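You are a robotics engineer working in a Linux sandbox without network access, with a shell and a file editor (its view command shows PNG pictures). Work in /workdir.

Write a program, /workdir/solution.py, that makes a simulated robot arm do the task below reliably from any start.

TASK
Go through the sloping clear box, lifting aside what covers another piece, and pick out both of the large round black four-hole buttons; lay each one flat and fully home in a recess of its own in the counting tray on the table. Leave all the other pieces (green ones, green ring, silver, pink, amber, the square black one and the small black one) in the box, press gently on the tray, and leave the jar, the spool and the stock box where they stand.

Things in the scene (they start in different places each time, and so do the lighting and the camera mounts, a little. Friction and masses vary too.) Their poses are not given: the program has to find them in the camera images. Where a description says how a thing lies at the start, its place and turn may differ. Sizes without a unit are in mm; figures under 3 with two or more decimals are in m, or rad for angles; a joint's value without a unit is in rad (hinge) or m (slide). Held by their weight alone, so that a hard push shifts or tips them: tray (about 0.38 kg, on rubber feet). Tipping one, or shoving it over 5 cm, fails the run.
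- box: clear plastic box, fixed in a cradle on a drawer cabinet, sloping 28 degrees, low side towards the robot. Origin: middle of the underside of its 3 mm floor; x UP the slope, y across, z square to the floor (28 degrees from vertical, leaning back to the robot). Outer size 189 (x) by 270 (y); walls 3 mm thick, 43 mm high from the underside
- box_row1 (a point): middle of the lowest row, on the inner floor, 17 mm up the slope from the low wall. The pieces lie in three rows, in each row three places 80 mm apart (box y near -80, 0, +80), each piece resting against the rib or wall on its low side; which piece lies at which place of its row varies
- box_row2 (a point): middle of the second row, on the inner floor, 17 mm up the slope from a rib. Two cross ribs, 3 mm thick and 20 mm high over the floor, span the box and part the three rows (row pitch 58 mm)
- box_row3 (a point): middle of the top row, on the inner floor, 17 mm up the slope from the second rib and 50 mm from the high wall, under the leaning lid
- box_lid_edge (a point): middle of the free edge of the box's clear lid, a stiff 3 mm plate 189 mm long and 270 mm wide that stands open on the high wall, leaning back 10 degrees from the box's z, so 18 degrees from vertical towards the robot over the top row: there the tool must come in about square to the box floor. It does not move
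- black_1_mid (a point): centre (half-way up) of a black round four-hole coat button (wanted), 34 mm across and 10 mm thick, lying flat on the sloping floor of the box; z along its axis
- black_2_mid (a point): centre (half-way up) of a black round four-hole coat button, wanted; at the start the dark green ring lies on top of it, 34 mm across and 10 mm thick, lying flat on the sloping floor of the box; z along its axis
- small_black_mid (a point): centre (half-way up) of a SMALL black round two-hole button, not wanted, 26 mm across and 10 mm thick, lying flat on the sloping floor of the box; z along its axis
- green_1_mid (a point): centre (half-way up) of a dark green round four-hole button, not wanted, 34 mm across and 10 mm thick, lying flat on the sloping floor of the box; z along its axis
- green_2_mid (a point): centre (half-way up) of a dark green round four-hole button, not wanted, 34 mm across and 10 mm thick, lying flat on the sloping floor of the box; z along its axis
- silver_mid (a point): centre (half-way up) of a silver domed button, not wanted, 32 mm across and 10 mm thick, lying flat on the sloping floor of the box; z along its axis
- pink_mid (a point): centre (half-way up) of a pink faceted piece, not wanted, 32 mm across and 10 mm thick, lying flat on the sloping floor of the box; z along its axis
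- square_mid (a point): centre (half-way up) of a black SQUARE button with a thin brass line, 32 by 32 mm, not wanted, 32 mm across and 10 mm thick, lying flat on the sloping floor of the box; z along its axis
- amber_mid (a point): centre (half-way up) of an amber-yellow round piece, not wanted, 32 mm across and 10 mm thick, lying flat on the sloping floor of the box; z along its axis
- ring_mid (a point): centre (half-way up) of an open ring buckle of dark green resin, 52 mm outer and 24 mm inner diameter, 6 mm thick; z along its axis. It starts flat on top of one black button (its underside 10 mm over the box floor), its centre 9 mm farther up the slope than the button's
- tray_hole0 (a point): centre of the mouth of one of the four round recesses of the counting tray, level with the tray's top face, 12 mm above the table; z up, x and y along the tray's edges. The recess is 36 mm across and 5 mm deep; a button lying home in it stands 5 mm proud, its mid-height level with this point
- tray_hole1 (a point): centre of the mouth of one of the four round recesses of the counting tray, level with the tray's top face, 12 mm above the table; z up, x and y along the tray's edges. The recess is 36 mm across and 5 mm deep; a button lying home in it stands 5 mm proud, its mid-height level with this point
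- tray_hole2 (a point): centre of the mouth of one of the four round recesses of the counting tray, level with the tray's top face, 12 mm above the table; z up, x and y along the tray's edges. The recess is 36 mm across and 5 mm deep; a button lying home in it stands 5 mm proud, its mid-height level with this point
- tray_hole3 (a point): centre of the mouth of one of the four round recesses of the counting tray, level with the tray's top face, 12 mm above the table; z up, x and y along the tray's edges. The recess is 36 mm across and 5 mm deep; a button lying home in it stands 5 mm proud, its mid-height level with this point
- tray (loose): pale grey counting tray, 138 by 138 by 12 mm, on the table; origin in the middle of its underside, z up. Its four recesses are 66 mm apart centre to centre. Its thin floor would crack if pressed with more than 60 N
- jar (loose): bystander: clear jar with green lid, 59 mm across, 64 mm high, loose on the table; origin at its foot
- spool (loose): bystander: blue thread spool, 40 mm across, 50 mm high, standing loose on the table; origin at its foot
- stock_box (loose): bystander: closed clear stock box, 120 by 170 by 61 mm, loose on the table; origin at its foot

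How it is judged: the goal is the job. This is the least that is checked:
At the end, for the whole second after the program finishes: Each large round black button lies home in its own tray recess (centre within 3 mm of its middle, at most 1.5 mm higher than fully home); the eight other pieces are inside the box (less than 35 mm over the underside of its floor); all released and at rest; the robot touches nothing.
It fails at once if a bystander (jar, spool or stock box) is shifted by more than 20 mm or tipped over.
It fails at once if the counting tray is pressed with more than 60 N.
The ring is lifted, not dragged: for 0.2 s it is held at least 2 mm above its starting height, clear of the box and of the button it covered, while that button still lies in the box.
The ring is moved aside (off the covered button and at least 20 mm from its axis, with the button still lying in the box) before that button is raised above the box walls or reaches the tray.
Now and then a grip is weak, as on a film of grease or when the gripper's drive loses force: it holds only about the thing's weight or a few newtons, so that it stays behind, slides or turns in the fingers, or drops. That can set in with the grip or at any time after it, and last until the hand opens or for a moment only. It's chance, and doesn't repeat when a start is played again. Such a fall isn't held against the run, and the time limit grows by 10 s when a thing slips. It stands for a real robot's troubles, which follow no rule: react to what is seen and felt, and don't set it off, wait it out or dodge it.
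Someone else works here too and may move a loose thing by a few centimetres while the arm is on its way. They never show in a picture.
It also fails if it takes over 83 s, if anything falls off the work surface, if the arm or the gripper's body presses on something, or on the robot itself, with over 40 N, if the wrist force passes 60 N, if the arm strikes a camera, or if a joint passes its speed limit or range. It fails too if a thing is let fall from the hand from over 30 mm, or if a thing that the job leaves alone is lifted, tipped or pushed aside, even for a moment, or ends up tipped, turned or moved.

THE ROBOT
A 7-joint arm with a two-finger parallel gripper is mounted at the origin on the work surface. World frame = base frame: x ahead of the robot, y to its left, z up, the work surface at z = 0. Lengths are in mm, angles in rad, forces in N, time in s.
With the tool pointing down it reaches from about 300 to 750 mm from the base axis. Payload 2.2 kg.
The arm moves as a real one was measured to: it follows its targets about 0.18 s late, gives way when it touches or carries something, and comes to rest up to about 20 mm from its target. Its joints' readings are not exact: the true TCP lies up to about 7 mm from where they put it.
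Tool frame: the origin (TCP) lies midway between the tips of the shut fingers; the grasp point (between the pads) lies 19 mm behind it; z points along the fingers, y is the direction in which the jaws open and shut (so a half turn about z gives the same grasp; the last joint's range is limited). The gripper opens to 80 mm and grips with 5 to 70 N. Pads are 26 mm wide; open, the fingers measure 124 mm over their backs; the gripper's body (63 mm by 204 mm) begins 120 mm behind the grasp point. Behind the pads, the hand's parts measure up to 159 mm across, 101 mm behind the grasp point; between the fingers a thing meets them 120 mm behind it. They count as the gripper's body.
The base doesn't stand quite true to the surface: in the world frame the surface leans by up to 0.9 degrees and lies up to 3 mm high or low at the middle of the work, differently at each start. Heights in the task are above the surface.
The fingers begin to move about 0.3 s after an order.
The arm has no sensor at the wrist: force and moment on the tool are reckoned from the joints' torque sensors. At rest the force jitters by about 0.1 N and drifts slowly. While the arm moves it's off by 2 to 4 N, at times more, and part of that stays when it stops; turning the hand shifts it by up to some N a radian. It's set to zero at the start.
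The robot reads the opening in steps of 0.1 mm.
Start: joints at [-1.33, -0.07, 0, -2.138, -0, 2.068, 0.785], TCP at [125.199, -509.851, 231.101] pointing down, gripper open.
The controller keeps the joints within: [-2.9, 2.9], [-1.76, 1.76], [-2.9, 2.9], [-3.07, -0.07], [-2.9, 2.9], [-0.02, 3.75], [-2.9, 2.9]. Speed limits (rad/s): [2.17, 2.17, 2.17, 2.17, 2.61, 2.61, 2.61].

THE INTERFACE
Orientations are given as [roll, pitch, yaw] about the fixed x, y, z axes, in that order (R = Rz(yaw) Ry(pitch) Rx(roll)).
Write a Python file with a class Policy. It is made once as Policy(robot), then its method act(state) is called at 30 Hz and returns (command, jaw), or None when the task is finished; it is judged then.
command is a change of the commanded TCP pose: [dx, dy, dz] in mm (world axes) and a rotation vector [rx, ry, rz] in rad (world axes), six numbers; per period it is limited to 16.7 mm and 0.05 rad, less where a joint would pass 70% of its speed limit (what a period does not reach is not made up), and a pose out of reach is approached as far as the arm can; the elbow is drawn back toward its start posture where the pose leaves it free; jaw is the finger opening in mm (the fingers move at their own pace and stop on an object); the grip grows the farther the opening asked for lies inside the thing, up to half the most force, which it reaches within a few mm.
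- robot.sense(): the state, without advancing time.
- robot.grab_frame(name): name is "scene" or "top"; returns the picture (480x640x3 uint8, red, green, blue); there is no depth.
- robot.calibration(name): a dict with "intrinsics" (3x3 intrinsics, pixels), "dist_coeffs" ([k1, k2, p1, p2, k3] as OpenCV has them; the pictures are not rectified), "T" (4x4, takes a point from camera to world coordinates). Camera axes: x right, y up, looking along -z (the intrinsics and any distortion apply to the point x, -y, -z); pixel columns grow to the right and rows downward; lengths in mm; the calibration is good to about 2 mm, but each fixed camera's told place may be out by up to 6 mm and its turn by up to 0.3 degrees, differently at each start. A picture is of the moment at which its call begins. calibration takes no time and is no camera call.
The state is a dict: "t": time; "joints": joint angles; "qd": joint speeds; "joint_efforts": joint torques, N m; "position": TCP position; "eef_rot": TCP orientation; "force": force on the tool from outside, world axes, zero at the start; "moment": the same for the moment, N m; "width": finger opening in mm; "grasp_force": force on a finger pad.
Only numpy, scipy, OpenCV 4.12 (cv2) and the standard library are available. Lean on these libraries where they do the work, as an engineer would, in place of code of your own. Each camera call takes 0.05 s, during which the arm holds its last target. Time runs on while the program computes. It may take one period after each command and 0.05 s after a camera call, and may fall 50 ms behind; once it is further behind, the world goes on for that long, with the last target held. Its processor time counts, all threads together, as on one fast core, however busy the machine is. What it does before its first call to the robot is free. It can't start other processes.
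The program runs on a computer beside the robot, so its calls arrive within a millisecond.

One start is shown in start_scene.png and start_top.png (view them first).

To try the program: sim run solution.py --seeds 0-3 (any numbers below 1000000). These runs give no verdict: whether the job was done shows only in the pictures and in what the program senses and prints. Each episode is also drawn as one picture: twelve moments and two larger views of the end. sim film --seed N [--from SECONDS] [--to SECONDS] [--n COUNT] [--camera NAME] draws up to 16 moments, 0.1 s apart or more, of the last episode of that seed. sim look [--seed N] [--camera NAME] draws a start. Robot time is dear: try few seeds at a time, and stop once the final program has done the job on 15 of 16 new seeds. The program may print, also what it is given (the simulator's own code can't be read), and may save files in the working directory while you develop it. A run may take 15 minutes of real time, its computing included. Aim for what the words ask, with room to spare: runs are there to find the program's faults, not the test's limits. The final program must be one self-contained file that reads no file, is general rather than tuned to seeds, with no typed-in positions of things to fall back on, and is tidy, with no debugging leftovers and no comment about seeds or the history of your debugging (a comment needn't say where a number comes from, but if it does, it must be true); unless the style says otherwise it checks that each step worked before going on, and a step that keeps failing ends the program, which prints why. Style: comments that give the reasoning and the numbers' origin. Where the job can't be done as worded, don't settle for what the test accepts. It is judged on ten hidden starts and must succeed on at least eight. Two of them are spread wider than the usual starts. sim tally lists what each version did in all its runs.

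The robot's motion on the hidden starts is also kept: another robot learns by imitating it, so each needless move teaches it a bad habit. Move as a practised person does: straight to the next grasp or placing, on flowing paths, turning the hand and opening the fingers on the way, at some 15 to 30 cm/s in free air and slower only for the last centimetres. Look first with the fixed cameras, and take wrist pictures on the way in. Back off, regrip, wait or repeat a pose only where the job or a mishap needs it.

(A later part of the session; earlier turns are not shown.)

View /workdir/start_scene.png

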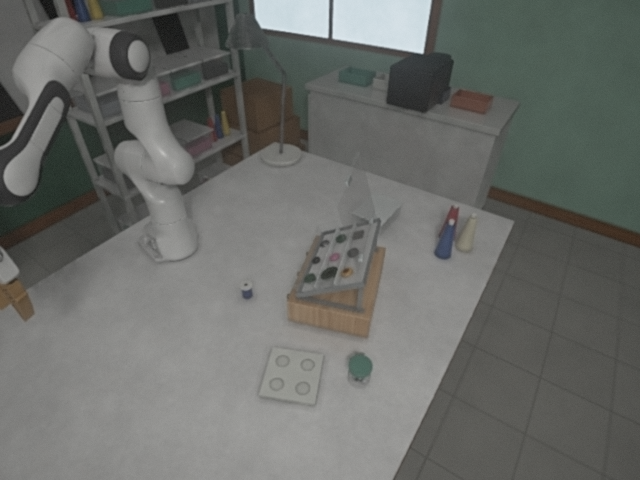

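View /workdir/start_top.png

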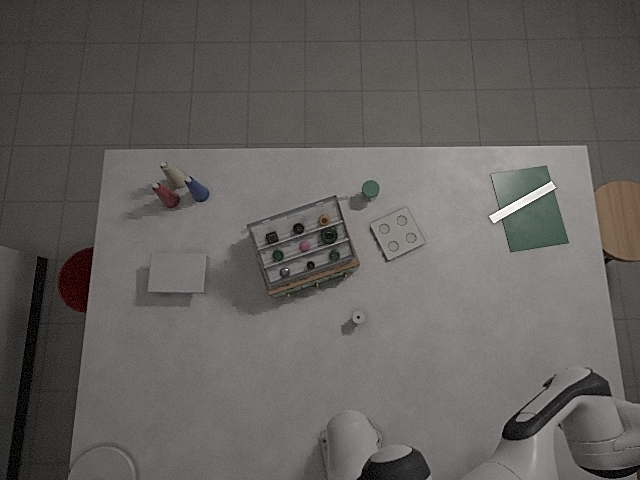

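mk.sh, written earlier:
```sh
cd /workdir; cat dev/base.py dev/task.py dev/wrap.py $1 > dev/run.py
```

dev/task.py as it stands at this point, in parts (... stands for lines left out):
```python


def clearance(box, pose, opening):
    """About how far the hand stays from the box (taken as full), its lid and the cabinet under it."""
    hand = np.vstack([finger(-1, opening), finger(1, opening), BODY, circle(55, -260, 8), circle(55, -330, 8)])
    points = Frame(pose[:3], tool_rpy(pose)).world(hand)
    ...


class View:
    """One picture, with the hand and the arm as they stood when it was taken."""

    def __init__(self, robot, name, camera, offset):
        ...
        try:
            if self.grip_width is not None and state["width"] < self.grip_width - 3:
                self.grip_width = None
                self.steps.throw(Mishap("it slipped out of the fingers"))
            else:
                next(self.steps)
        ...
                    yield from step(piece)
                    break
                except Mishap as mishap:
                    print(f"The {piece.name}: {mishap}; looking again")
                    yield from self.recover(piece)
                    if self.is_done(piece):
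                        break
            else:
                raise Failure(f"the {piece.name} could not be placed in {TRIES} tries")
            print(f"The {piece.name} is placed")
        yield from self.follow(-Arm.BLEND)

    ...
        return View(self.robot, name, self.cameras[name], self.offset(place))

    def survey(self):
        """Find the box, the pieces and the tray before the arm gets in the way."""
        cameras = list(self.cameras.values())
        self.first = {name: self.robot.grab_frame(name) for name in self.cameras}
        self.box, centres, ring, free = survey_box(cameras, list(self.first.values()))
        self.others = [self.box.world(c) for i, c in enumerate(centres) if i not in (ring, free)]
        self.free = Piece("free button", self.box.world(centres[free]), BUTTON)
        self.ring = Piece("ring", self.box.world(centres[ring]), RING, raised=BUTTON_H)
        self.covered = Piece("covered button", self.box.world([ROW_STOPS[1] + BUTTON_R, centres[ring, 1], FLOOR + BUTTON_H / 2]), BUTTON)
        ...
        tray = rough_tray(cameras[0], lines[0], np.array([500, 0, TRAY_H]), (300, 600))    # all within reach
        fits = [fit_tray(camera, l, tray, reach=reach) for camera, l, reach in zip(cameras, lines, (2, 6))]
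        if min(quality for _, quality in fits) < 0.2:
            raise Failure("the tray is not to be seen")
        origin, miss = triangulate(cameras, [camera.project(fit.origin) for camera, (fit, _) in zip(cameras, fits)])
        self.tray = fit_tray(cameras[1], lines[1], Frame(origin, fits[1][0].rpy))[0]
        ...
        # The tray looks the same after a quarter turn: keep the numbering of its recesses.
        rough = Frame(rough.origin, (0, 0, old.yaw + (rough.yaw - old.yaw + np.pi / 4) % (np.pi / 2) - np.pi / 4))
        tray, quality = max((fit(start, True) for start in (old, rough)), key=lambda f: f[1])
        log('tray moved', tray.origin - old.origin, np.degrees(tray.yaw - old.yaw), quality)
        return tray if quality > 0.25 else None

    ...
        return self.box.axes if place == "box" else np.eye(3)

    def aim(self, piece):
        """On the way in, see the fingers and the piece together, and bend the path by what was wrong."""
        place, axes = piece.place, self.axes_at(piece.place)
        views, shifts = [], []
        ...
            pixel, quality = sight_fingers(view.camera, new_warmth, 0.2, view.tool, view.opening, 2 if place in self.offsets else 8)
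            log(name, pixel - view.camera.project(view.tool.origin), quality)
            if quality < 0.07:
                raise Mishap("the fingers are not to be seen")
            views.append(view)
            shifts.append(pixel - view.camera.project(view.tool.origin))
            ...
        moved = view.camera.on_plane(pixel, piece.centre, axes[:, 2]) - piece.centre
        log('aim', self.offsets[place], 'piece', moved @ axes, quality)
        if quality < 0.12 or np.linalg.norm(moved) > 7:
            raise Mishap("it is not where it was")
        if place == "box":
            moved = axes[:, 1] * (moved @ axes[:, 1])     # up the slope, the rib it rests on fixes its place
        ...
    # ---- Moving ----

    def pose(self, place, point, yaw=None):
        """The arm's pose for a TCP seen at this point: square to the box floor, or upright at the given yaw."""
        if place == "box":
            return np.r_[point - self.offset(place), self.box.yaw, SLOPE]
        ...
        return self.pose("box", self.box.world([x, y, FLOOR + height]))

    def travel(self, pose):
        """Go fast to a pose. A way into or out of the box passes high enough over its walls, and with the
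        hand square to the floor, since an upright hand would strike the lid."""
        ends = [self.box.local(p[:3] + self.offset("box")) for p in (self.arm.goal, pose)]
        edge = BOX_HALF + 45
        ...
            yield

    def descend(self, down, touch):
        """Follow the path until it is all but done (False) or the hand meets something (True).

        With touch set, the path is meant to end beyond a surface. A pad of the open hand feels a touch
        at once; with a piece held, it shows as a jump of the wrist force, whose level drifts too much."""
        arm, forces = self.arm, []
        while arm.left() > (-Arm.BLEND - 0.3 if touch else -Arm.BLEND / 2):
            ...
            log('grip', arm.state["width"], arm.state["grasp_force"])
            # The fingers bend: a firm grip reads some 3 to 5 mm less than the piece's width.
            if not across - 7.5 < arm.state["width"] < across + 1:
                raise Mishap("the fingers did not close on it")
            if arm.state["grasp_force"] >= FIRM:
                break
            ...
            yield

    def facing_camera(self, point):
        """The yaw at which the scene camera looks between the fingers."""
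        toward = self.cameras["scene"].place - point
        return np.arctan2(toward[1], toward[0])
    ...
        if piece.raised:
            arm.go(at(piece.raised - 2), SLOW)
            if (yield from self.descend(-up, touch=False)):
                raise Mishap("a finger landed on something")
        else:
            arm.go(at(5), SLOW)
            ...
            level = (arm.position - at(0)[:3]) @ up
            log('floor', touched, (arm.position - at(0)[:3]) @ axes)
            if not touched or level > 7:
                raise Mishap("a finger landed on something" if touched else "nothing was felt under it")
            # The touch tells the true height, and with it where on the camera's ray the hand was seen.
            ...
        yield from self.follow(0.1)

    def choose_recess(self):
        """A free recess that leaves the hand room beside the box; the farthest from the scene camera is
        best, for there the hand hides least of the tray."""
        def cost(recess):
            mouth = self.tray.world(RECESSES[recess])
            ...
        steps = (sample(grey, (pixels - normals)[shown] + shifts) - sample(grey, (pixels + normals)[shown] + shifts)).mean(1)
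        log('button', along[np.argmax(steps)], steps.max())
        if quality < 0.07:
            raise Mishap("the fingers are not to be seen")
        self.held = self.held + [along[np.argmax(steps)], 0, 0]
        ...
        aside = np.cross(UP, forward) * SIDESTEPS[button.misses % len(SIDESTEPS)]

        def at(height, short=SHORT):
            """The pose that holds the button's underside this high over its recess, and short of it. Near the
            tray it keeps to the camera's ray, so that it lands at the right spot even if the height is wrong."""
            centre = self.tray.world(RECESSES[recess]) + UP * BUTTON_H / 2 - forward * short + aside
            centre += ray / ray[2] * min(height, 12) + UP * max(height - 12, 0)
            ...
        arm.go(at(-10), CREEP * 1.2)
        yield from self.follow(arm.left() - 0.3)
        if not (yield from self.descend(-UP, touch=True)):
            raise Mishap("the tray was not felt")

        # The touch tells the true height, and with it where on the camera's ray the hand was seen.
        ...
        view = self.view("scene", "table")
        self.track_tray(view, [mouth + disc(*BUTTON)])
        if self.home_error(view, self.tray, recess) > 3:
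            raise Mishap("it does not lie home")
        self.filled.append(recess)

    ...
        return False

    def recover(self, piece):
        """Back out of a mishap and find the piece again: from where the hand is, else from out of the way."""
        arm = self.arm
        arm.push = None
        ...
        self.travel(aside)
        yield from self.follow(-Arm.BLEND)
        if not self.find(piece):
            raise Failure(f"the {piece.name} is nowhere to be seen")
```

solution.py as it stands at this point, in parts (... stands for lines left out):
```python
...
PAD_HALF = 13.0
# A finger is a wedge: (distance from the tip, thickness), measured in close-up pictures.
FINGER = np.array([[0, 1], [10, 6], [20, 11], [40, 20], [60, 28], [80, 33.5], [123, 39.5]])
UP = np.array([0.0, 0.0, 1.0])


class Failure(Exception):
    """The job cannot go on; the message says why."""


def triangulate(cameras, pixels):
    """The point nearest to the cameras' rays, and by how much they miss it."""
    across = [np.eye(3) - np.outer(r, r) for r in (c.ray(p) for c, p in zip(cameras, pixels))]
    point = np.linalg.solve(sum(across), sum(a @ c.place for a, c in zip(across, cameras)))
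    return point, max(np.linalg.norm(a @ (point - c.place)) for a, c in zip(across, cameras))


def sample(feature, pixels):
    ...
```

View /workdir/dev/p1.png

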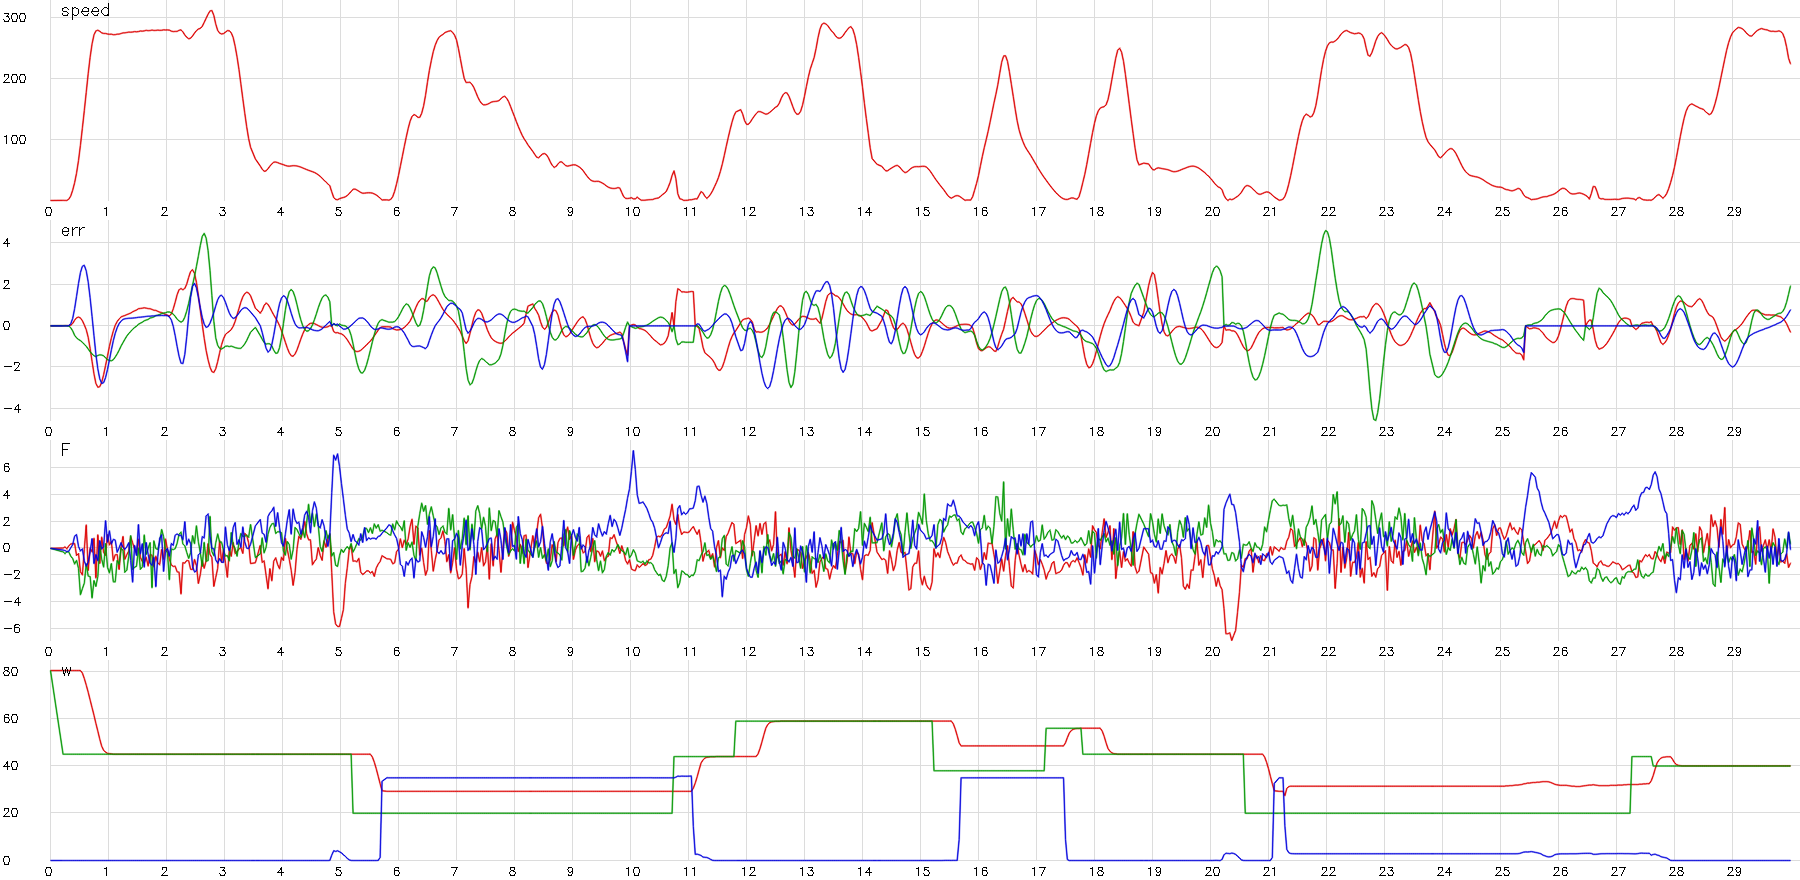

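```bash
cd /workdir/dev; cat > task.py <<'E'


# =============================== The job ===============================

HOVER = 62.0            # tips over the box floor when travelling: 22 mm above the walls
PROUD = 4.5             # a held button stands this far out of the tips, so that it can enter its 5 mm recess
UPHILL = 2.0            # the pads come down this far up the slope from a button's centre: 6 mm clear of the rib
SHORT = 4.0             # a button is set down this far short of its recess, so that its drop can be felt
DIP = np.radians(4)     # its leading edge dips by 1 mm, so that the recess's wall catches and steers it
SIDESTEPS = (0.0, 1.3, -1.3)    # a slide that missed is repeated beside the first
PRESS = 3.0             # force on the tray while sliding
FIRM = 20.0             # force on a pad; a sound grip reaches 35 N
CRASH = 25.0            # wrist force; its drift and the touches stay under 20 N, the limit on the body is 40 N
TRIES = 5
BUTTON, RING = (BUTTON_R, BUTTON_H), (RING_R, RING_H)
BODY = np.array([[x, y, z] for x in (-32, 32) for y in np.linspace(-102, 102, 5) for z in (-139, -205)])


def clearance(box, pose, opening):
    """About how far the hand stays from the box (taken as full), its lid and the cabinet under it."""
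    hand = np.vstack([finger(-1, opening), finger(1, opening), BODY, circle(55, -260, 8), circle(55, -330, 8)])
    points = Frame(pose[:3], tool_rpy(pose)).world(hand)
    local = box.local(points)
    level = Frame(box.origin, (0, 0, box.yaw)).local(points)
    # In the pictures the cabinet reaches about 115 mm from the box's origin along it and 145 mm across.
    block = np.column_stack([abs(level[:, :2]) - [115, 145], local[:, 2] - WALL_TOP])
    lid = abs(Frame([BOX_HALF[0], 0, WALL_TOP], (0, LID_LEAN, 0)).local(local) - [0, 0, LID_LENGTH / 2])
    lid -= [2, BOX_HALF[1], LID_LENGTH / 2]
    return min(np.linalg.norm(np.maximum(gaps, 0), axis=1).min() for gaps in (block, lid))


class Piece:
    """A round piece to be moved, with its centre as the cameras see it."""

    def __init__(self, name, centre, size, raised=0.0):
        self.name, self.centre, self.size = name, centre, size
        self.place = "box"      # or "table", which includes the tray
        self.raised = raised    # its underside over the ground round it: + on a button, - in a recess
        self.lifted = False
        self.misses = 0


class View:
    """One picture, with the hand and the arm as they stood when it was taken."""

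    def __init__(self, robot, name, camera, offset):
        state = robot.sense()
        self.name, self.camera, self.image = name, camera, robot.grab_frame(name)
        self.tool, self.opening = Frame(state["position"] + offset, state["eef_rot"]), state["width"]
        self.fingers = [self.tool.world(finger(side, self.opening)) for side in (-1, 1)]
        girth = np.vstack([circle(65, 0, 8), circle(45, 45, 8), circle(45, -45, 8)])
        nodes = np.vstack([joint_axes(state["joints"])[0][[1, 2, 3, 4, 6]], self.tool.world([0, 0, -270])])
        links = [np.vstack([a + girth, b + girth]) for a, b in zip(nodes, nodes[1:])]
        self.robot = [*self.fingers, self.tool.world(BODY), *links]     # convex bodies that hide things


class Policy:
    """The job is a generator that yields once per control period; act() steps it and servos the arm."""

    def __init__(self, robot):
        self.robot = robot
        self.cameras = {name: Camera(robot.calibration(name)) for name in ("top", "scene")}
        self.arm = Arm(robot.sense())
        self.offsets = {}           # per place: the TCP as the cameras see it, less as the joints put it
        self.floor_felt = False
        self.rest_force = 0.0       # the wrist force's reading just before the last touch
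        self.grip_width = None      # the opening while a piece is held
        self.held = np.zeros(3)     # that piece's centre in the tool frame
        self.filled = []            # the recesses in which a button lies home
        self.recovering = False
        self.steps = self.job()

    def act(self, state):
        self.arm.state = state
        try:
            if self.grip_width is not None and state["width"] < self.grip_width - 6:
                self.grip_width = None
                self.steps.throw(Mishap("it slipped out of the fingers"))
            elif np.linalg.norm(state["force"]) > CRASH and not self.recovering:
                self.steps.throw(Mishap("the hand ran into something"))
            else:
                next(self.steps)
        except StopIteration:
            return None
        except (Failure, Mishap) as reason:
            print("Stopped:", reason)
            return None
        return self.arm.command(), self.arm.jaw

    def job(self):
        self.survey()
        yield   # the survey took time: start the path from the present
        for piece in (self.free, self.ring, self.covered):
            for tries_left in reversed(range(TRIES)):
                try:
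                    yield from self.move_ring(piece) if piece is self.ring else self.move_button(piece)
                    break
                except Mishap as mishap:
                    print(f"The {piece.name}: {mishap}")
                    yield from self.recover(piece)
                    if piece is self.ring and self.ring_is_aside():
                        break
                    if not tries_left:
                        raise Failure(f"the {piece.name} could not be placed in {TRIES} tries")
            print(f"The {piece.name} is placed")
        yield from self.follow(-Arm.BLEND)

    # ---- Seeing ----

    def offset(self, place):
        return self.offsets.get(place, self.offsets.get("box", np.zeros(3)))

    def axes_at(self, place):
        return self.box.axes if place == "box" else np.eye(3)

    def view(self, name, place):
        return View(self.robot, name, self.cameras[name], self.offset(place))

    def survey(self):
        """Find the box, the pieces and the tray before the arm gets in the way."""
        top, scene = cameras = list(self.cameras.values())
        self.first = {name: self.robot.grab_frame(name) for name in self.cameras}
        self.box, centres, ring, free = survey_box(cameras, list(self.first.values()))
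        self.others = [self.box.world(c) for i, c in enumerate(centres) if i not in (ring, free)]
        self.free = Piece("free button", self.box.world(centres[free]), BUTTON)
        self.ring = Piece("ring", self.box.world(centres[ring]), RING, raised=BUTTON_H)
        under_ring = [ROW_STOPS[1] + BUTTON_R, centres[ring, 1], FLOOR + BUTTON_H / 2]
        self.covered = Piece("covered button", self.box.world(under_ring), BUTTON)
        self.vacated = centres[free, 1]

        lines = [grooves(image) for image in self.first.values()]
        rough = rough_tray(top, lines[0], REACH_MIDDLE + UP * TRAY_H, REACH_HALF)
        (by_top, top_quality), (by_scene, scene_quality) = (
            fit_tray(camera, line, rough, reach=reach) for camera, line, reach in zip(cameras, lines, (2, 6)))
        if min(top_quality, scene_quality) < 0.2:
            raise Failure("the tray is not to be seen")
        pixels = top.project(by_top.origin), scene.project(by_scene.origin)
        # Work on the table goes by the scene camera; the top camera's findings there are brought into line.
        middle = triangulate(cameras, pixels)
        self.tray = fit_tray(scene, lines[1], Frame(scene.on_plane(pixels[1], middle), by_scene.rpy))[0]
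        self.top_to_scene = self.tray.origin - top.on_plane(pixels[0], middle)
        log('survey', self.box.origin, np.degrees(self.box.rpy), centres[free], centres[ring], 'tray', self.tray.origin, self.top_to_scene, top_quality, scene_quality)

    def track_tray(self, view, hidden=()):
        """Follow the tray in a scene picture, for someone may have moved it. It stays put if it is hidden."""
        lines, camera, old = grooves(view.image), view.camera, self.tray

        def fit(tray, turn):
            buttons = [tray.world(RECESSES[i] + disc(*BUTTON)) for i in self.filled]
            return fit_tray(camera, lines, tray, [*hidden, *view.robot, *buttons], turn=turn)

        tray, quality = fit(old, False)
        if quality > 0.3 and np.linalg.norm(tray.origin - old.origin) < 0.6:
            return
        rough = rough_tray(camera, lines, old.origin, (110, 110))
        # The tray looks the same after a quarter turn: keep the numbering of its recesses.
        turned = (rough.yaw - old.yaw + np.pi / 4) % (np.pi / 2) - np.pi / 4
        tray, quality = max((fit(start, True) for start in (old, Frame(rough.origin, (0, 0, old.yaw + turned)))),
                            key=lambda result: result[1])
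        log('tray moved', tray.origin - old.origin, np.degrees(tray.yaw - old.yaw), quality)
        if quality > 0.25:
            self.tray = tray

    def aim(self, piece):
        """On the way in, see the fingers and the piece together, and bend the path by what was wrong."""
        place, axes = piece.place, self.axes_at(piece.place)
        views, shifts = [], []
        for name in ("top", "scene") if place == "box" else ("scene",):    # over the table the arm blocks "top"
            view = self.view(name, place)
            new_warmth = warmth(view.image) - np.maximum(warmth(self.first[name]), 0)   # the cabinet is warm too
            pixel, quality = sight_fingers(view.camera, new_warmth, 0.2, view.tool, view.opening,
                                           3 if place in self.offsets else 8)
            log(name, pixel - view.camera.project(view.tool.origin), quality, v=2)
            if quality < 0.07:
                raise Mishap("the fingers are not to be seen")
            views.append(view)
            shifts.append(pixel - view.camera.project(view.tool.origin))
            yield
        view, tcp = views[0], views[0].tool.origin
        pixels = [v.camera.project(tcp) + shift for v, shift in zip(views, shifts)]
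        if place == "box" and not self.floor_felt:
            seen = triangulate([v.camera for v in views], pixels)
        else:   # a touch gives the height better than the cameras do
            seen = view.camera.on_plane(pixels[0], tcp, axes[:, 2])
        self.offsets[place] = self.offset(place) + seen - tcp

        pixel, quality = sight_disc(view.camera, darkness(view.image), piece.centre, axes, piece.size, 2, view.fingers)
        moved = view.camera.on_plane(pixel, piece.centre, axes[:, 2]) - piece.centre
        log('aim', self.offsets[place], 'piece', moved @ axes, quality)
        if quality < 0.12 or np.linalg.norm(moved) > 7:
            raise Mishap("it is not where it was")
        if place == "box":
            moved = axes[:, 1] * (moved @ axes[:, 1])     # up the slope, the rib it rests on fixes its place
        piece.centre = piece.centre + moved
        self.arm.shift(tcp - seen + moved)
        if place == "box":
            self.track_tray(views[1])

    def sight_held_button(self):
        """Correct the hand's offset, the button's place in the hand and the tray's place from one picture.

        Sideways the button lies midway between the fingers, whose long edges are sharper than its own;
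        along the pads only its own outline tells."""
        view = self.view("scene", "table")
        camera, tool, grey = view.camera, view.tool, shade(view.image)
        pixel, quality = sight_fingers(camera, warmth(view.image), 0.2, tool, view.opening, 5)
        if quality < 0.07:
            raise Mishap("the fingers are not to be seen")
        tool = Frame(camera.on_plane(pixel, tool.origin), tool.rpy)
        pixel, _ = sight_fingers(camera, grey, 0.5, tool, view.opening, 1, [tool.world(self.held + disc(*BUTTON))])
        tool = Frame(camera.on_plane(pixel, tool.origin), tool.rpy)
        self.offsets["table"] = self.offset("table") + tool.origin - view.tool.origin

        centre, along = tool.world(self.held), np.arange(-7, 7.01, 0.1)
        pixels, normals = outline(camera, tool.world(self.held + disc(*BUTTON)))
        shown = in_view(camera, pixels, [tool.world(finger(side, view.opening)) for side in (-1, 1)], 1.0)
        shifts = (camera.project(centre + np.outer(along, tool.axes[:, 0])) - camera.project(centre))[:, None]
        inside, outside = (sample(grey, (pixels + side * normals)[shown] + shifts).mean(1) for side in (-1, 1))
        self.held = self.held + [along[np.argmax(inside - outside)], 0, 0]
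        log('held seen', (tool.origin - view.tool.origin) @ tool.axes, quality, along[np.argmax(inside - outside)], max(inside - outside))
        self.track_tray(view, [tool.world(self.held + disc(*BUTTON))])

    def seen_home(self, recess):
        """Whether the scene camera sees a button in this recess, give or take its play and 2 mm of error."""
        view = self.view("scene", "table")
        self.track_tray(view, [self.tray.world(RECESSES[recess] + disc(*BUTTON))])
        proud = self.tray.world(RECESSES[recess] + UP * BUTTON_H / 4)     # only its upper half shows
        pixel, quality = sight_disc(view.camera, shade(view.image), proud, np.eye(3), (BUTTON_R, BUTTON_H / 2), 3)
        log('home', view.camera.on_plane(pixel, proud) - proud, quality)
        return quality > 0.08 and np.linalg.norm(view.camera.on_plane(pixel, proud) - proud) < 3.5

    def find(self, piece, grounds):
        """Look for a piece that went astray on the given (camera, place) pairs; True if it was found."""
        radius, height = piece.size
        views = {name: self.view(name, "box") for name in self.cameras}
        self.track_tray(views["scene"])
        known = self.others + [self.tray.world(RECESSES[i]) for i in self.filled]
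        if piece is not self.ring:
            known.append(self.ring.centre)
        floor = Frame(self.box.world([0, 0, FLOOR + height / 2]), self.box.rpy)
        table = Frame(REACH_MIDDLE + UP * (self.tray.origin[2] - TRAY_H + height / 2))
        found = []
        for name, place in grounds:
            view, camera, dark = views[name], self.cameras[name], darkness(views[name].image)
            if place == "box":
                plane, spots = floor, dark_spots(camera, dark, floor, BOX_HALF, radius)
            else:   # among the clutter, only what was not there at the start counts
                plane, spots = table, dark_spots(camera, dark - darkness(self.first[name]), table, REACH_HALF, radius)
            pixels = [camera.project(spot) for spot in spots]
            for spot, pixel, shown in zip(spots, pixels, in_view(camera, pixels, view.robot, 0)):
                in_box = all(abs(floor.local(camera.on_plane(pixel, floor.origin, floor.normal))[:2]) < BOX_HALF - 10)
                if not shown or in_box != (place == "box") or min(np.linalg.norm(camera.project(known) - pixel, axis=1)) < 4.5:
                    continue
                on_tray = camera.on_plane(pixel, self.tray.origin + UP * height / 2)
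                if place == "table" and all(abs(self.tray.local(on_tray)[:2]) < TRAY_HALF):
                    spot = on_tray
                pixel, quality = sight_disc(camera, dark, spot, plane.axes, piece.size, 2, view.fingers)
                centre = camera.on_plane(pixel, spot, plane.normal) + self.top_to_scene * ((name, place) == ("top", "table"))
                found.append((quality, place, centre))
        found.sort(key=lambda f: -f[0])
        log('find', *[np.r_[f[2], f[0]] for f in found[:3]])
        if not found or found[0][0] < 0.2:
            return False
        _, piece.place, centre = found[0]
        piece.raised = 0.0
        if piece is self.ring and np.linalg.norm(centre - self.covered.centre) < BUTTON_R + 2:
            piece.raised = BUTTON_H
        elif piece is not self.ring and min(np.linalg.norm(self.tray.world(RECESSES) - centre, axis=1)) < 7.5:
            piece.raised = -3.0     # within 6 mm of a recess's middle it tips or falls into it
        top, up = self.cameras["top"], self.axes_at(piece.place)[:, 2]
        piece.centre = top.on_plane(top.project(centre), centre + piece.raised * up, up)
        return True

    def ring_is_aside(self):
        """Whether a ring that slipped happens to lie in the box, well out of the fingers' way."""
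        ring = self.ring
        return ring.lifted and ring.place == "box" and np.linalg.norm(ring.centre - self.covered.centre) > 60

    # ---- Moving ----

    def pose(self, place, point, yaw=None):
        """The arm's pose for a TCP seen at this point: square to the box floor, or upright at the given yaw."""
        return np.r_[point - self.offset(place), (self.box.yaw, SLOPE) if place == "box" else (yaw, 0)]

    def over_box(self, x, y, height):
        return self.pose("box", self.box.world([x, y, FLOOR + height]))

    def facing_camera(self, point):
        """The yaw at which the scene camera looks between the fingers."""
        toward = self.cameras["scene"].place - point
        return np.arctan2(toward[1], toward[0])

    def travel(self, pose):
        """Go fast to a pose. A way into or out of the box passes high enough over its walls, and with the
        hand square to the floor, since an upright hand would strike the lid."""
        ends = [self.box.local(p[:3] + self.offset("box")) for p in (self.arm.goal, pose)]
        edge = BOX_HALF + 45
        inside = [all(abs(end[:2]) < edge) and end[2] > 0 for end in ends]
        if inside[0] != inside[1]:
            a, b = ends if inside[0] else ends[::-1]
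            way = b - a + 1e-9
            x, y, z = a + way * min((np.sign(way[:2]) * edge - a[:2]) / way[:2])
            self.arm.go(self.over_box(min(x, 20), y, max(z - FLOOR, HOVER)), FAST)
        self.arm.go(pose, FAST)

    def follow(self, left=0.0):
        while self.arm.left() > left:
            yield

    def descend(self, down, touch):
        """Follow the path until it is all but done (False) or the hand meets something (True).

        With touch set, the path is meant to end beyond a surface. A pad of the open hand feels a touch
        at once; with a piece held, it shows as a jump of the wrist force, whose level drifts too much."""
        arm, forces = self.arm, []
        while arm.left() > (-Arm.BLEND - 0.3 if touch else -Arm.BLEND / 2):
            forces.append(-arm.state["force"] @ down)
            self.rest_force = np.median(forces[-12:-3] or forces)
            speed = (jacobians(arm.state["joints"])[1] @ arm.state["qd"])[:3] @ down
            held_up = speed < CREEP / 2 and (forces[-1] - self.rest_force > 2.5 or arm.error[:3] @ down > 3)
            if held_up or (self.grip_width is None and arm.state["grasp_force"] > 0.8):
                arm.stay()
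                return True
            yield
        return False

    def learn_height(self, place, camera, point, level):
        """A touch at a point came higher by level than expected: the hand was seen that much too high on
        the camera's ray. The sighting across the ray still holds."""
        ray = unit(point - self.cameras[camera].place)
        self.offsets[place] = self.offset(place) - ray / (ray @ self.axes_at(place)[:, 2]) * level

    def grip(self, piece):
        """Close on a piece; False if the fingers have it but without force."""
        arm, across = self.arm, 2 * piece.size[0]
        arm.jaw, deadline = across - 16, arm.clock + 0.9
        while arm.state["grasp_force"] < FIRM and arm.clock < deadline:
            yield
        log('grip', arm.state["width"], arm.state["grasp_force"])
        # The fingers bend: a firm grip reads some 3 to 5 mm less than the piece's width.
        if not across - 9 < arm.state["width"] < across + 1:
            raise Mishap("the fingers did not close on it")
        self.grip_width = across - 4
        return arm.state["grasp_force"] >= FIRM

    def release(self, opening):
        """Open until the piece is free."""
        self.grip_width, self.arm.jaw = None, opening
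        width, deadline = self.arm.state["width"], self.arm.clock + 1
        while self.arm.state["width"] < min(width + 2, opening - 1) and self.arm.clock < deadline:
            yield

    def yaw_on_table(self, piece, opening):
        """A yaw for taking a piece off the table that keeps the hand off the box, and the jaws off a seated button."""
        def room(yaw):
            poses = [self.pose("table", piece.centre + UP * z, yaw) for z in (0, 60, 120)]
            backs = Frame(piece.centre, (0, 0, yaw)).world([[0, side * (opening / 2 + 4), 0] for side in (-1, 1)])
            seated = [min(np.linalg.norm(backs - self.tray.world(RECESSES[i]), axis=1)) - BUTTON_R - 8 for i in self.filled]
            return min(15, *seated, *(clearance(self.box, pose, opening) for pose in poses))
        yaw = max(self.facing_camera(piece.centre) + np.radians([0, 20, -20, 40, -40, 60, 80, 100, 120]), key=room)
        if room(yaw) < 1:
            raise Failure(f"the {piece.name} lies where the hand does not fit")
        return yaw

    def pick(self, piece):
        """Take a piece by its rim, in the box with the jaws across the slope, and lift it clear."""
        arm, place, (radius, height) = self.arm, piece.place, piece.size
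        axes, is_ring = self.axes_at(place), piece is self.ring
        up, camera = axes[:, 2], "top" if place == "box" else "scene"
        # In an outer place this leaves about as much room between finger and piece as between finger and wall.
        arm.jaw = 2 * radius + (7 if is_ring else 11)
        to_ground, yaw, lean = -up * (height / 2 + piece.raised), None, np.zeros(5)
        if place == "box":
            to_ground += axes[:, 0] * (0 if is_ring else UPHILL)
            # The wrist hides the tips from the top camera unless the hand leans some 15 degrees off its ray.
            ray = unit(piece.centre - self.cameras["top"].place)
            lean[4] = np.clip(np.radians(15) + np.arcsin(ray @ axes[:, 0]), 0, 0.15)
        else:
            arm.jaw += 6
            yaw = self.yaw_on_table(piece, arm.jaw)

        def at(tips):
            return self.pose(place, piece.centre + to_ground + up * tips, yaw)

        self.travel(at(HOVER + 16 if place == "box" else 110) + lean)
        arm.go(at(45) + lean * 0.8, 65 if place == "box" else 110)
        yield from self.follow(0.05)
        yield from self.aim(piece)
        arm.go(at(24), 65)
        if piece.raised > 0:    # tips 2 mm under the ring; they pass outside the button it lies on
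            tips = piece.raised - 2
            arm.go(at(tips), SLOW)
            if (yield from self.descend(-up, touch=False)):
                raise Mishap("a finger landed on something")
        else:                   # touch the ground, then rise to the height for the grip
            tips = 0.3 if is_ring or piece.raised else PROUD
            arm.go(at(5 if self.floor_felt else 7), SLOW)
            arm.go(at(-9), CREEP)
            touched = yield from self.descend(-up, touch=True)
            level = (arm.position - at(0)[:3]) @ up
            log('floor', touched, (arm.position - at(0)[:3]) @ axes)
            if not touched:
                raise Mishap("no ground was felt beside it")
            if level > 8:   # the top of a piece is 10 mm up
                raise Mishap("a finger landed on something")
            self.learn_height(place, camera, piece.centre, level)
            self.floor_felt = True
            arm.go(at(tips), SLOW)
            # The fingers take 0.45 s to close, so the order can be given as soon as the hand rises.
            while arm.left() > -1 and (arm.position - at(tips - 3.5)[:3]) @ up < 0:
                yield

        for last_try in (False, True):
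            firm = yield from self.grip(piece)
            self.held = Frame(arm.position, arm.state["eef_rot"]).local(self.pose(place, piece.centre, yaw)[:3]) * [1, 0, 1]
            log('held', self.held, v=2)
            if firm or last_try:
                arm.go(at(70 if place == "table" else 42 if is_ring else HOVER), BRISK)
                while arm.left() > 0 and (firm or last_try):
                    yield
                    firm = arm.state["grasp_force"] > FIRM / 2
                if firm or last_try:
                    return
            # A grip that is weak this early would not last the way: put the piece back and take it anew.
            print(f"The {piece.name}: the grip is weak")
            arm.brake()
            arm.go(at(tips), SLOW)
            yield from self.follow(-Arm.BLEND)
            yield from self.release(2 * radius + 4)

    def move_ring(self, ring):
        """Lay the ring in the top row where the free button was."""
        arm = self.arm
        yield from self.pick(ring)
        # Just short of the rib, and far enough from a side wall for the fingers to open.
        x, y = ROW_STOPS[2] + RING_R + 3, np.clip(self.vacated, -73, 73)
        tips = max(self.held[2] + RING_H / 2, 0) + 1
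        self.travel(self.over_box(x, y, 42 if ring.place == "box" else HOVER))
        arm.go(self.over_box(x, y, 20), 90)
        arm.go(self.over_box(x, y, tips), SLOW)
        yield from self.follow(0.55)
        ring.lifted = True
        if (yield from self.descend(-self.box.normal, touch=False)):
            if (arm.position - self.over_box(x, y, tips)[:3]) @ self.box.normal > 10:
                raise Mishap("it did not come down to the floor")
        yield from self.release(2 * RING_R + 4)
        ring.place, ring.raised = "box", 0.0
        ring.centre = self.box.world([ROW_STOPS[2] + RING_R, y, FLOOR + RING_H / 2])
        arm.go(self.over_box(x, y, 55), BRISK)
        yield from self.follow(0.1)

    def choose_recess(self):
        """A free recess that leaves the hand room beside the box; the farthest from the scene camera is
        best, for there the hand hides least of the tray."""
        def cost(recess):
            mouth = self.tray.world(RECESSES[recess])
            poses = [self.pose("table", mouth + UP * z, self.facing_camera(mouth)) for z in (0, 40, 80)]
            room = min(clearance(self.box, pose, 46) for pose in poses)
            return 10 * max(30 - room, 0) - np.linalg.norm(mouth - self.cameras["scene"].place)
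        return min((i for i in range(len(RECESSES)) if i not in self.filled), key=cost)

    def move_button(self, button):
        """Carry a button to the tray, set it on the near rim of a recess and slide it in."""
        arm = self.arm
        yield from self.pick(button)
        recess = self.choose_recess()
        mouth = self.tray.world(RECESSES[recess])
        ray, turn = unit(mouth - self.cameras["scene"].place), [self.facing_camera(mouth), DIP]
        hand, forward = Frame(np.zeros(3), tool_rpy([0, 0, 0, *turn])), unit(ray * [1, 1, 0])
        aside = np.cross(UP, forward) * SIDESTEPS[button.misses % len(SIDESTEPS)]

        def at(height, short=SHORT):
            """The pose that holds the button's underside this high over its recess, and short of it. Near the
            tray it keeps to the camera's ray, so that it lands at the right spot even if the height is wrong."""
            centre = self.tray.world(RECESSES[recess]) + UP * BUTTON_H / 2 - forward * short + aside
            centre += ray / ray[2] * min(height, 12) + UP * max(height - 12, 0)
            return np.r_[centre - hand.world(self.held) - self.offset("table"), turn]

        self.travel(at(80))
        arm.go(at(35), 90)
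        yield from self.follow()
        planned = at(0)
        self.sight_held_button()
        yield from self.follow(0.25 - arm.shift((at(0) - planned)[:3]))
        arm.go(at(12), 60)
        arm.go(at(5), 35)
        arm.go(at(-12), CREEP * 1.2)
        yield from self.follow(arm.left() - 0.3)
        if not (yield from self.descend(-UP, touch=True)):
            raise Mishap("the tray was not felt")
        level = arm.position[2] - at(0)[2]
        self.learn_height("table", "scene", mouth, level)
        log('rim', level, (arm.position - at(0)[:3]) @ hand.axes)

        # In a weak grip the button has been pushed up between the fingers, and cannot drop while held.
        dropped = arm.state["grasp_force"] > FIRM and (yield from self.slide(at(0, short=-3.5), spare=1.0))
        if not dropped:
            self.sight_held_button()
            dropped = yield from self.slide(at(0, short=0), spare=0.4)
        yield from self.release(2 * BUTTON_R + 10)
        log('released', (arm.position - at(0, 0)[:3]) @ forward, (arm.position - at(0, 0)[:3]) @ np.cross(UP, forward), arm.position[2] - at(0)[2])
        home = dropped or (yield from self.felt_home())
        arm.stay()
        arm.push = None
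        arm.go_by(UP * 10, SLOW)
        arm.go_by(UP * 70, BRISK)
        yield from self.follow()
        if not (home and self.seen_home(recess)):
            button.misses += 1
            raise Mishap("it does not lie home")
        self.filled.append(recess)

    def slide(self, pose, spare):
        """Push the button over the tray to within spare of a pose, pressing lightly; True once it drops."""
        arm = self.arm
        top, press, relaxed = arm.position[2], 1.0, arm.integral.copy()
        way = unit((pose[:3] - arm.position) * [1, 1, 0])
        arm.go(pose, 10)
        dropped = False
        while not dropped and (pose[:3] - arm.position) @ way > spare and arm.left() > -1.5:
            force = arm.state["force"][2] - self.rest_force
            press = np.clip(press + 4 * (PRESS - force) * PERIOD, -4, 8)
            arm.push = 0.5 * PRESS * way - press * UP       # the first term is a guess at the friction
            yield
            dropped = arm.position[2] < top - 1.7           # the dipped edge alone sinks it by 1.2 mm at most
        log('slide', bool(dropped), (arm.position - pose[:3]) @ way, press)
        arm.stay()
        arm.integral, arm.push = relaxed, -(max(press, 0) + 1) * UP     # stop shoving, or the tray goes along
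        return dropped

    def felt_home(self):
        """Touch the tray, then the button between the open fingers: home, it stands 5 mm proud, tilted on
        the rim 7.5 mm or more. The touch also helps it in."""
        arm = self.arm
        arm.push = None
        arm.stay()
        arm.go_by(-UP * 9, CREEP)
        yield from self.descend(-UP, touch=True)
        tray = arm.position[2]
        arm.go_by(UP * 18, SLOW)
        yield from self.follow(-0.1)
        arm.jaw = 6
        while arm.state["width"] > 12 and arm.left() > -2:
            yield
        arm.go_by(-UP * 18, CREEP * 1.2)
        touched = yield from self.descend(-UP, touch=True)
        log('probe', touched, arm.position[2] - tray)
        return touched and arm.position[2] - tray < 6.5

    def recover(self, piece):
        """Back out of a mishap and find the piece again: from where the hand is, else from out of the way."""
        arm = self.arm
        self.recovering, arm.push = True, None
        arm.brake()
        if self.grip_width is not None:     # still held: lower it until it rests, rather than let it fall
            down = -self.box.normal if arm.goal[4] > SLOPE / 2 else -UP
            arm.go_by(down * 90, 35)
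            yield from self.descend(down, touch=True)
            yield from self.release(2 * piece.size[0] + 6)
        x, y, z = self.box.local(arm.goal[:3] + self.offset("box"))
        found = False
        if all(np.abs([x, y]) < BOX_HALF + 10) and z > -10:
            arm.go(self.over_box(x, y, max(z, HOVER + 30)), BRISK)
            yield from self.follow(-Arm.BLEND)
            found = self.find(piece, [("top", "box")])
        else:
            arm.go_by(UP * max(120 - arm.goal[2], 0), BRISK)
        if not found:
            self.travel(np.r_[340 * unit(self.box.origin[:2]), 250, self.box.yaw, 0])
            yield from self.follow(-Arm.BLEND)
            if not self.find(piece, [("top", "box"), ("top", "table"), ("scene", "table")]):
                raise Failure(f"the {piece.name} is nowhere to be seen")
        self.recovering = False
E
python3 - <<'E'
def rep(s,a,b,n=1):
    assert s.count(a)>=1,a
    return s.replace(a,b)
s=open('base.py').read()
s=rep(s,'''    """The point nearest to the cameras' rays, and by how much they miss it."""''','''    """The point nearest to the cameras' rays."""''')
s=rep(s,'''    point = np.linalg.solve(sum(across), sum(a @ c.place for a, c in zip(across, cameras)))
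    return point, max(np.linalg.norm(a @ (point - c.place)) for a, c in zip(across, cameras))
''','''    return np.linalg.solve(sum(across), sum(a @ c.place for a, c in zip(across, cameras)))
''')
s=rep(s,"UP = np.array([0.0, 0.0, 1.0])\n","UP = np.array([0.0, 0.0, 1.0])\nREACH_MIDDLE, REACH_HALF = np.array([500.0, 0, 0]), (300, 600)      # the part of the table that is searched\n")
s=rep(s,"radius, count=12","radius, count=30")
open('base.py','w').write(s)
E
sh mk.sh; cd ..; sim run dev/run.py --seeds 5-8
```

```text
seed 5: ran (30.72 s, 0.08 s of it while the program computed)
  peaks (forces smoothed over 0.04 s; joint_speed as a share of its limit): {'wrist_N': 9.84, 'joint_speed': 0.52}
  printed:
    0.00 survey [616.33, 151.09, 145.18] [0.01, -28.07, 6.96] [41.5, 78.99, 8.0] [-7.5, -0.61, 16.0] tray [386.69, -307.18, -0.66] [-1.0, -1.4, 0.0] 0.57 0.44
    4.02 aim [-3.94, 1.06, -5.4] piece [0.03, 0.14, -0.0] 0.48
    5.28 floor True [-0.16, -0.42, 2.43]
    6.18 grip 29.52 30.63
    9.15 held seen [-2.59, 1.73, -0.18] 0.16 1.8 0.47
    10.37 rim 1.8 [-0.03, 0.18, -0.0]
    11.30 slide False -0.95 2.67
    11.30 held seen [-0.5, 1.4, -0.04] 0.16 0.6 0.29
    11.30 tray moved [-0.18, -0.71, 0.0] 0.05 0.44
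    11.85 slide True -2.64 6.91
    12.22 released 2.47 -0.48 -4.54
    12.92 home [-0.66, 1.13, 0.0] 0.18
    The free button is placed
    15.23 aim [-3.01, -0.03, -7.74] piece [0.78, -0.03, 0.0] 0.34
    15.23 tray moved [-0.34, 0.55, 0.0] 0.14 0.45
    16.60 grip 48.52 35.0
    The ring is placed
    19.80 aim [-2.97, 0.39, -7.69] piece [-0.36, -0.83, 0.0] 0.57
    21.27 floor True [0.22, -0.68, -1.83]
    22.13 grip 29.52 32.55
    24.93 held seen [0.38, -0.91, 0.02] 0.15 1.6 0.43
    26.35 rim -1.3 [0.37, -0.21, 0.03]
    27.18 slide False -0.71 2.66
    27.18 held seen [-0.62, 1.31, -0.04] 0.15 2.1 0.29
    27.77 slide True -0.63 7.04
    28.13 released 1.12 -0.26 -3.84
    28.80 home [0.06, -0.73, 0.0] 0.18
    The covered button is placed
    /workdir/data/run012.pkl
seed 6: ran (27.08 s, 0.08 s of it while the program computed)
  peaks (forces smoothed over 0.04 s; joint_speed as a share of its limit): {'wrist_N': 7.2, 'joint_speed': 0.53}
  printed:
    0.00 survey [603.31, 117.56, 150.12] [0.07, -28.0, 9.22] [41.5, -78.8, 8.0] [-7.5, -79.14, 16.0] tray [604.08, -250.61, 11.71] [0.37, 0.62, -0.0] 0.62 0.45
    3.48 aim [-3.14, 1.55, -2.2] piece [0.15, -0.02, -0.0] 0.31
    4.92 floor True [0.14, -0.01, 0.06]
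    5.82 grip 29.52 33.23
    8.22 held seen [-0.85, -3.32, -0.09] 0.15 2.4 0.34
    9.43 rim 1.53 [-0.36, -1.1, -0.03]
    10.23 slide True -0.99 2.3
    10.60 released 2.5 -0.6 -3.23
    11.27 tray moved [-1.13, 0.12, 0.0] 0.28 0.45
    11.27 home [-0.0, 0.0, 0.0] 0.15
    The free button is placed
    13.38 aim [-3.37, 0.7, -2.45] piece [0.41, -0.35, -0.0] 0.26
    14.75 grip 48.52 35.0
    The ring is placed
    17.72 aim [-3.48, -0.01, -2.58] piece [0.67, -1.74, 0.0] 0.26
    19.05 floor True [-0.09, -0.08, 0.4]
    19.92 grip 29.52 32.38
    22.18 held seen [1.17, -0.21, 0.09] 0.16 1.5 0.43
    23.43 rim 0.3 [-0.23, -1.48, -0.02]
    24.13 slide True -1.6 3.41
    24.50 released 2.21 -0.52 -3.88
    25.17 tray moved [-1.16, -0.23, 0.0] 0.44 0.45
    25.17 home [0.54, 0.87, 0.0] 0.17
    The covered button is placed
    /workdir/data/run011.pkl
seed 7: ran (43.02 s, 0.15 s of it while the program computed)
  peaks (forces smoothed over 0.04 s; joint_speed as a share of its limit): {'wrist_N': 9.94, 'joint_speed': 0.43}
  printed:
    0.00 survey [605.52, 159.99, 151.58] [-0.05, -28.36, 5.54] [41.5, 0.12, 8.0] [-7.5, 80.28, 16.0] tray [573.34, -200.3, 14.14] [-0.86, -0.71, -0.0] 0.67 0.39
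    3.83 aim [-2.93, 1.99, -0.69] piece [-0.75, 0.01, -0.0] 0.62
    5.12 floor True [-0.14, -0.34, 2.07]
    6.03 grip 29.52 32.56
    8.72 held seen [-5.08, -1.0, -0.38] 0.21 1.1 0.44
    10.31 rim -4.42 [-0.1, -0.78, -0.01]
    11.04 slide True -1.81 3.55
    11.41 released 3.04 0.55 -3.46
    12.07 tray moved [-1.08, 0.25, 0.0] 0.2 0.4
    12.07 home [0.19, -0.24, 0.0] 0.16
    The free button is placed
    14.76 aim [-2.76, 1.48, -2.98] piece [0.15, 0.59, 0.0] 0.35
    16.12 grip 48.52 35.0
    The ring: it did not come down to the floor
    19.46 find [618.11, 190.0, 166.7, 0.23] [614.98, 252.51, 168.21, 0.14]
    The ring is placed
    20.32 aim [-3.57, 0.58, -3.46] piece [-0.79, 2.11, -0.0] 0.49
    21.39 floor True [-0.11, -0.35, 6.6]
    22.69 grip 18.03 0.0
    The covered button: the fingers did not close on it
    23.79 find [578.23, 240.53, 150.13, 0.37] [600.56, 189.89, 159.54, 0.18] [581.73, 223.24, 151.12, 0.18]
    24.49 aim [-2.37, 3.23, -10.18] piece [0.01, -0.6, -0.0] 0.43
    25.86 floor True [0.34, -1.13, -0.28]
    27.12 grip 18.03 0.16
    The covered button: the fingers did not close on it
    28.23 find [578.9, 239.75, 150.45, 0.39] [600.75, 190.65, 159.68, 0.19] [584.78, 226.43, 152.92, 0.19]
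    28.93 aim [-1.91, 3.08, -9.62] piece [-0.61, -0.28, 0.0] 0.4
    30.26 floor True [0.32, -1.21, 0.19]
    31.52 grip 18.03 0.1
    The covered button: the fingers did not close on it
    32.62 find [578.31, 239.79, 150.13, 0.39] [600.49, 190.63, 159.53, 0.2] [554.4, 144.12, 132.39, 0.18]
    33.33 aim [-1.74, 3.12, -9.74] piece [0.47, -1.06, 0.0] 0.44
    34.69 floor True [0.45, -0.9, -0.2]
    35.96 grip 18.03 0.34
    The covered button: the fingers did not close on it
    37.06 find [578.41, 238.63, 150.12, 0.39] [554.4, 144.12, 132.39, 0.18] [583.58, 223.54, 152.13, 0.18]
    37.76 aim [-2.04, 3.07, -9.68] piece [0.77, -0.17, 0.0] 0.42
    39.09 floor True [0.3, -1.14, 0.19]
    40.36 grip 18.03 0.11
    The covered button: the fingers did not close on it
    41.46 find [578.95, 238.67, 150.42, 0.38] [583.57, 222.35, 152.06, 0.19] [600.95, 203.14, 160.42, 0.17]
    Stopped: the covered button could not be placed in 5 tries
    /workdir/data/run014.pkl
seed 8: ran (32.21 s, 0.09 s of it while the program computed)
  peaks (forces smoothed over 0.04 s; joint_speed as a share of its limit): {'wrist_N': 7.56, 'joint_speed': 0.63}; upsets: ['tray was moved 16 mm at 8.0 s']
  printed:
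    0.00 survey [591.87, 166.9, 136.63] [0.0, -28.13, 20.26] [41.5, 1.42, 8.0] [-7.5, 79.27, 16.0] tray [556.23, -244.29, 3.19] [2.11, 2.4, -0.0] 0.63 0.39
    3.79 aim [-0.85, -2.33, -10.62] piece [0.2, -0.37, 0.0] 0.46
    5.06 floor True [-0.24, 0.17, 2.77]
    5.96 grip 29.52 33.78
    8.86 held seen [-3.59, -2.27, -0.28] 0.17 1.6 0.49
    8.86 tray moved [9.11, 12.93, 0.0] 0.1 0.39
    10.31 rim -2.33 [-0.07, -1.04, -0.01]
    11.14 slide False -0.91 2.79
    11.14 held seen [0.0, 1.06, 0.0] 0.15 1.2 0.33
    11.39 slide False -0.38 4.19
    11.76 released 2.18 0.97 -3.22
    13.86 probe True 4.87
    14.53 tray moved [-1.1, -0.21, 0.0] 0.23 0.42
    14.53 home [1.16, -0.65, 0.0] 0.16
    The free button is placed
    17.38 aim [-0.02, -0.29, -12.97] piece [0.63, 0.4, 0.0] 0.3
    18.74 grip 48.52 35.0
    The ring is placed
    21.94 aim [0.16, -1.26, -13.06] piece [0.78, 1.29, 0.0] 0.48
    23.27 floor True [0.04, -1.62, 0.35]
    24.18 grip 29.52 32.12
    27.21 held seen [0.67, -1.31, 0.04] 0.17 2.3 0.47
    28.46 rim 0.57 [0.14, -1.4, 0.01]
    29.26 slide True -1.25 3.72
    29.62 released 2.86 -0.76 -4.38
    30.29 tray moved [-1.1, -0.39, 0.0] -0.95 0.42
    30.29 home [0.01, -1.25, 0.0] 0.17
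    The covered button is placed
    /workdir/data/run013.pkl
seed 5 drawn, picture: /workdir/pics/film_24_5.png
seed 6 drawn, picture: /workdir/pics/film_24_6.png
seed 7 drawn, picture: /workdir/pics/film_24_7.png
seed 8 drawn, picture: /workdir/pics/film_24_8.png
4 run
```

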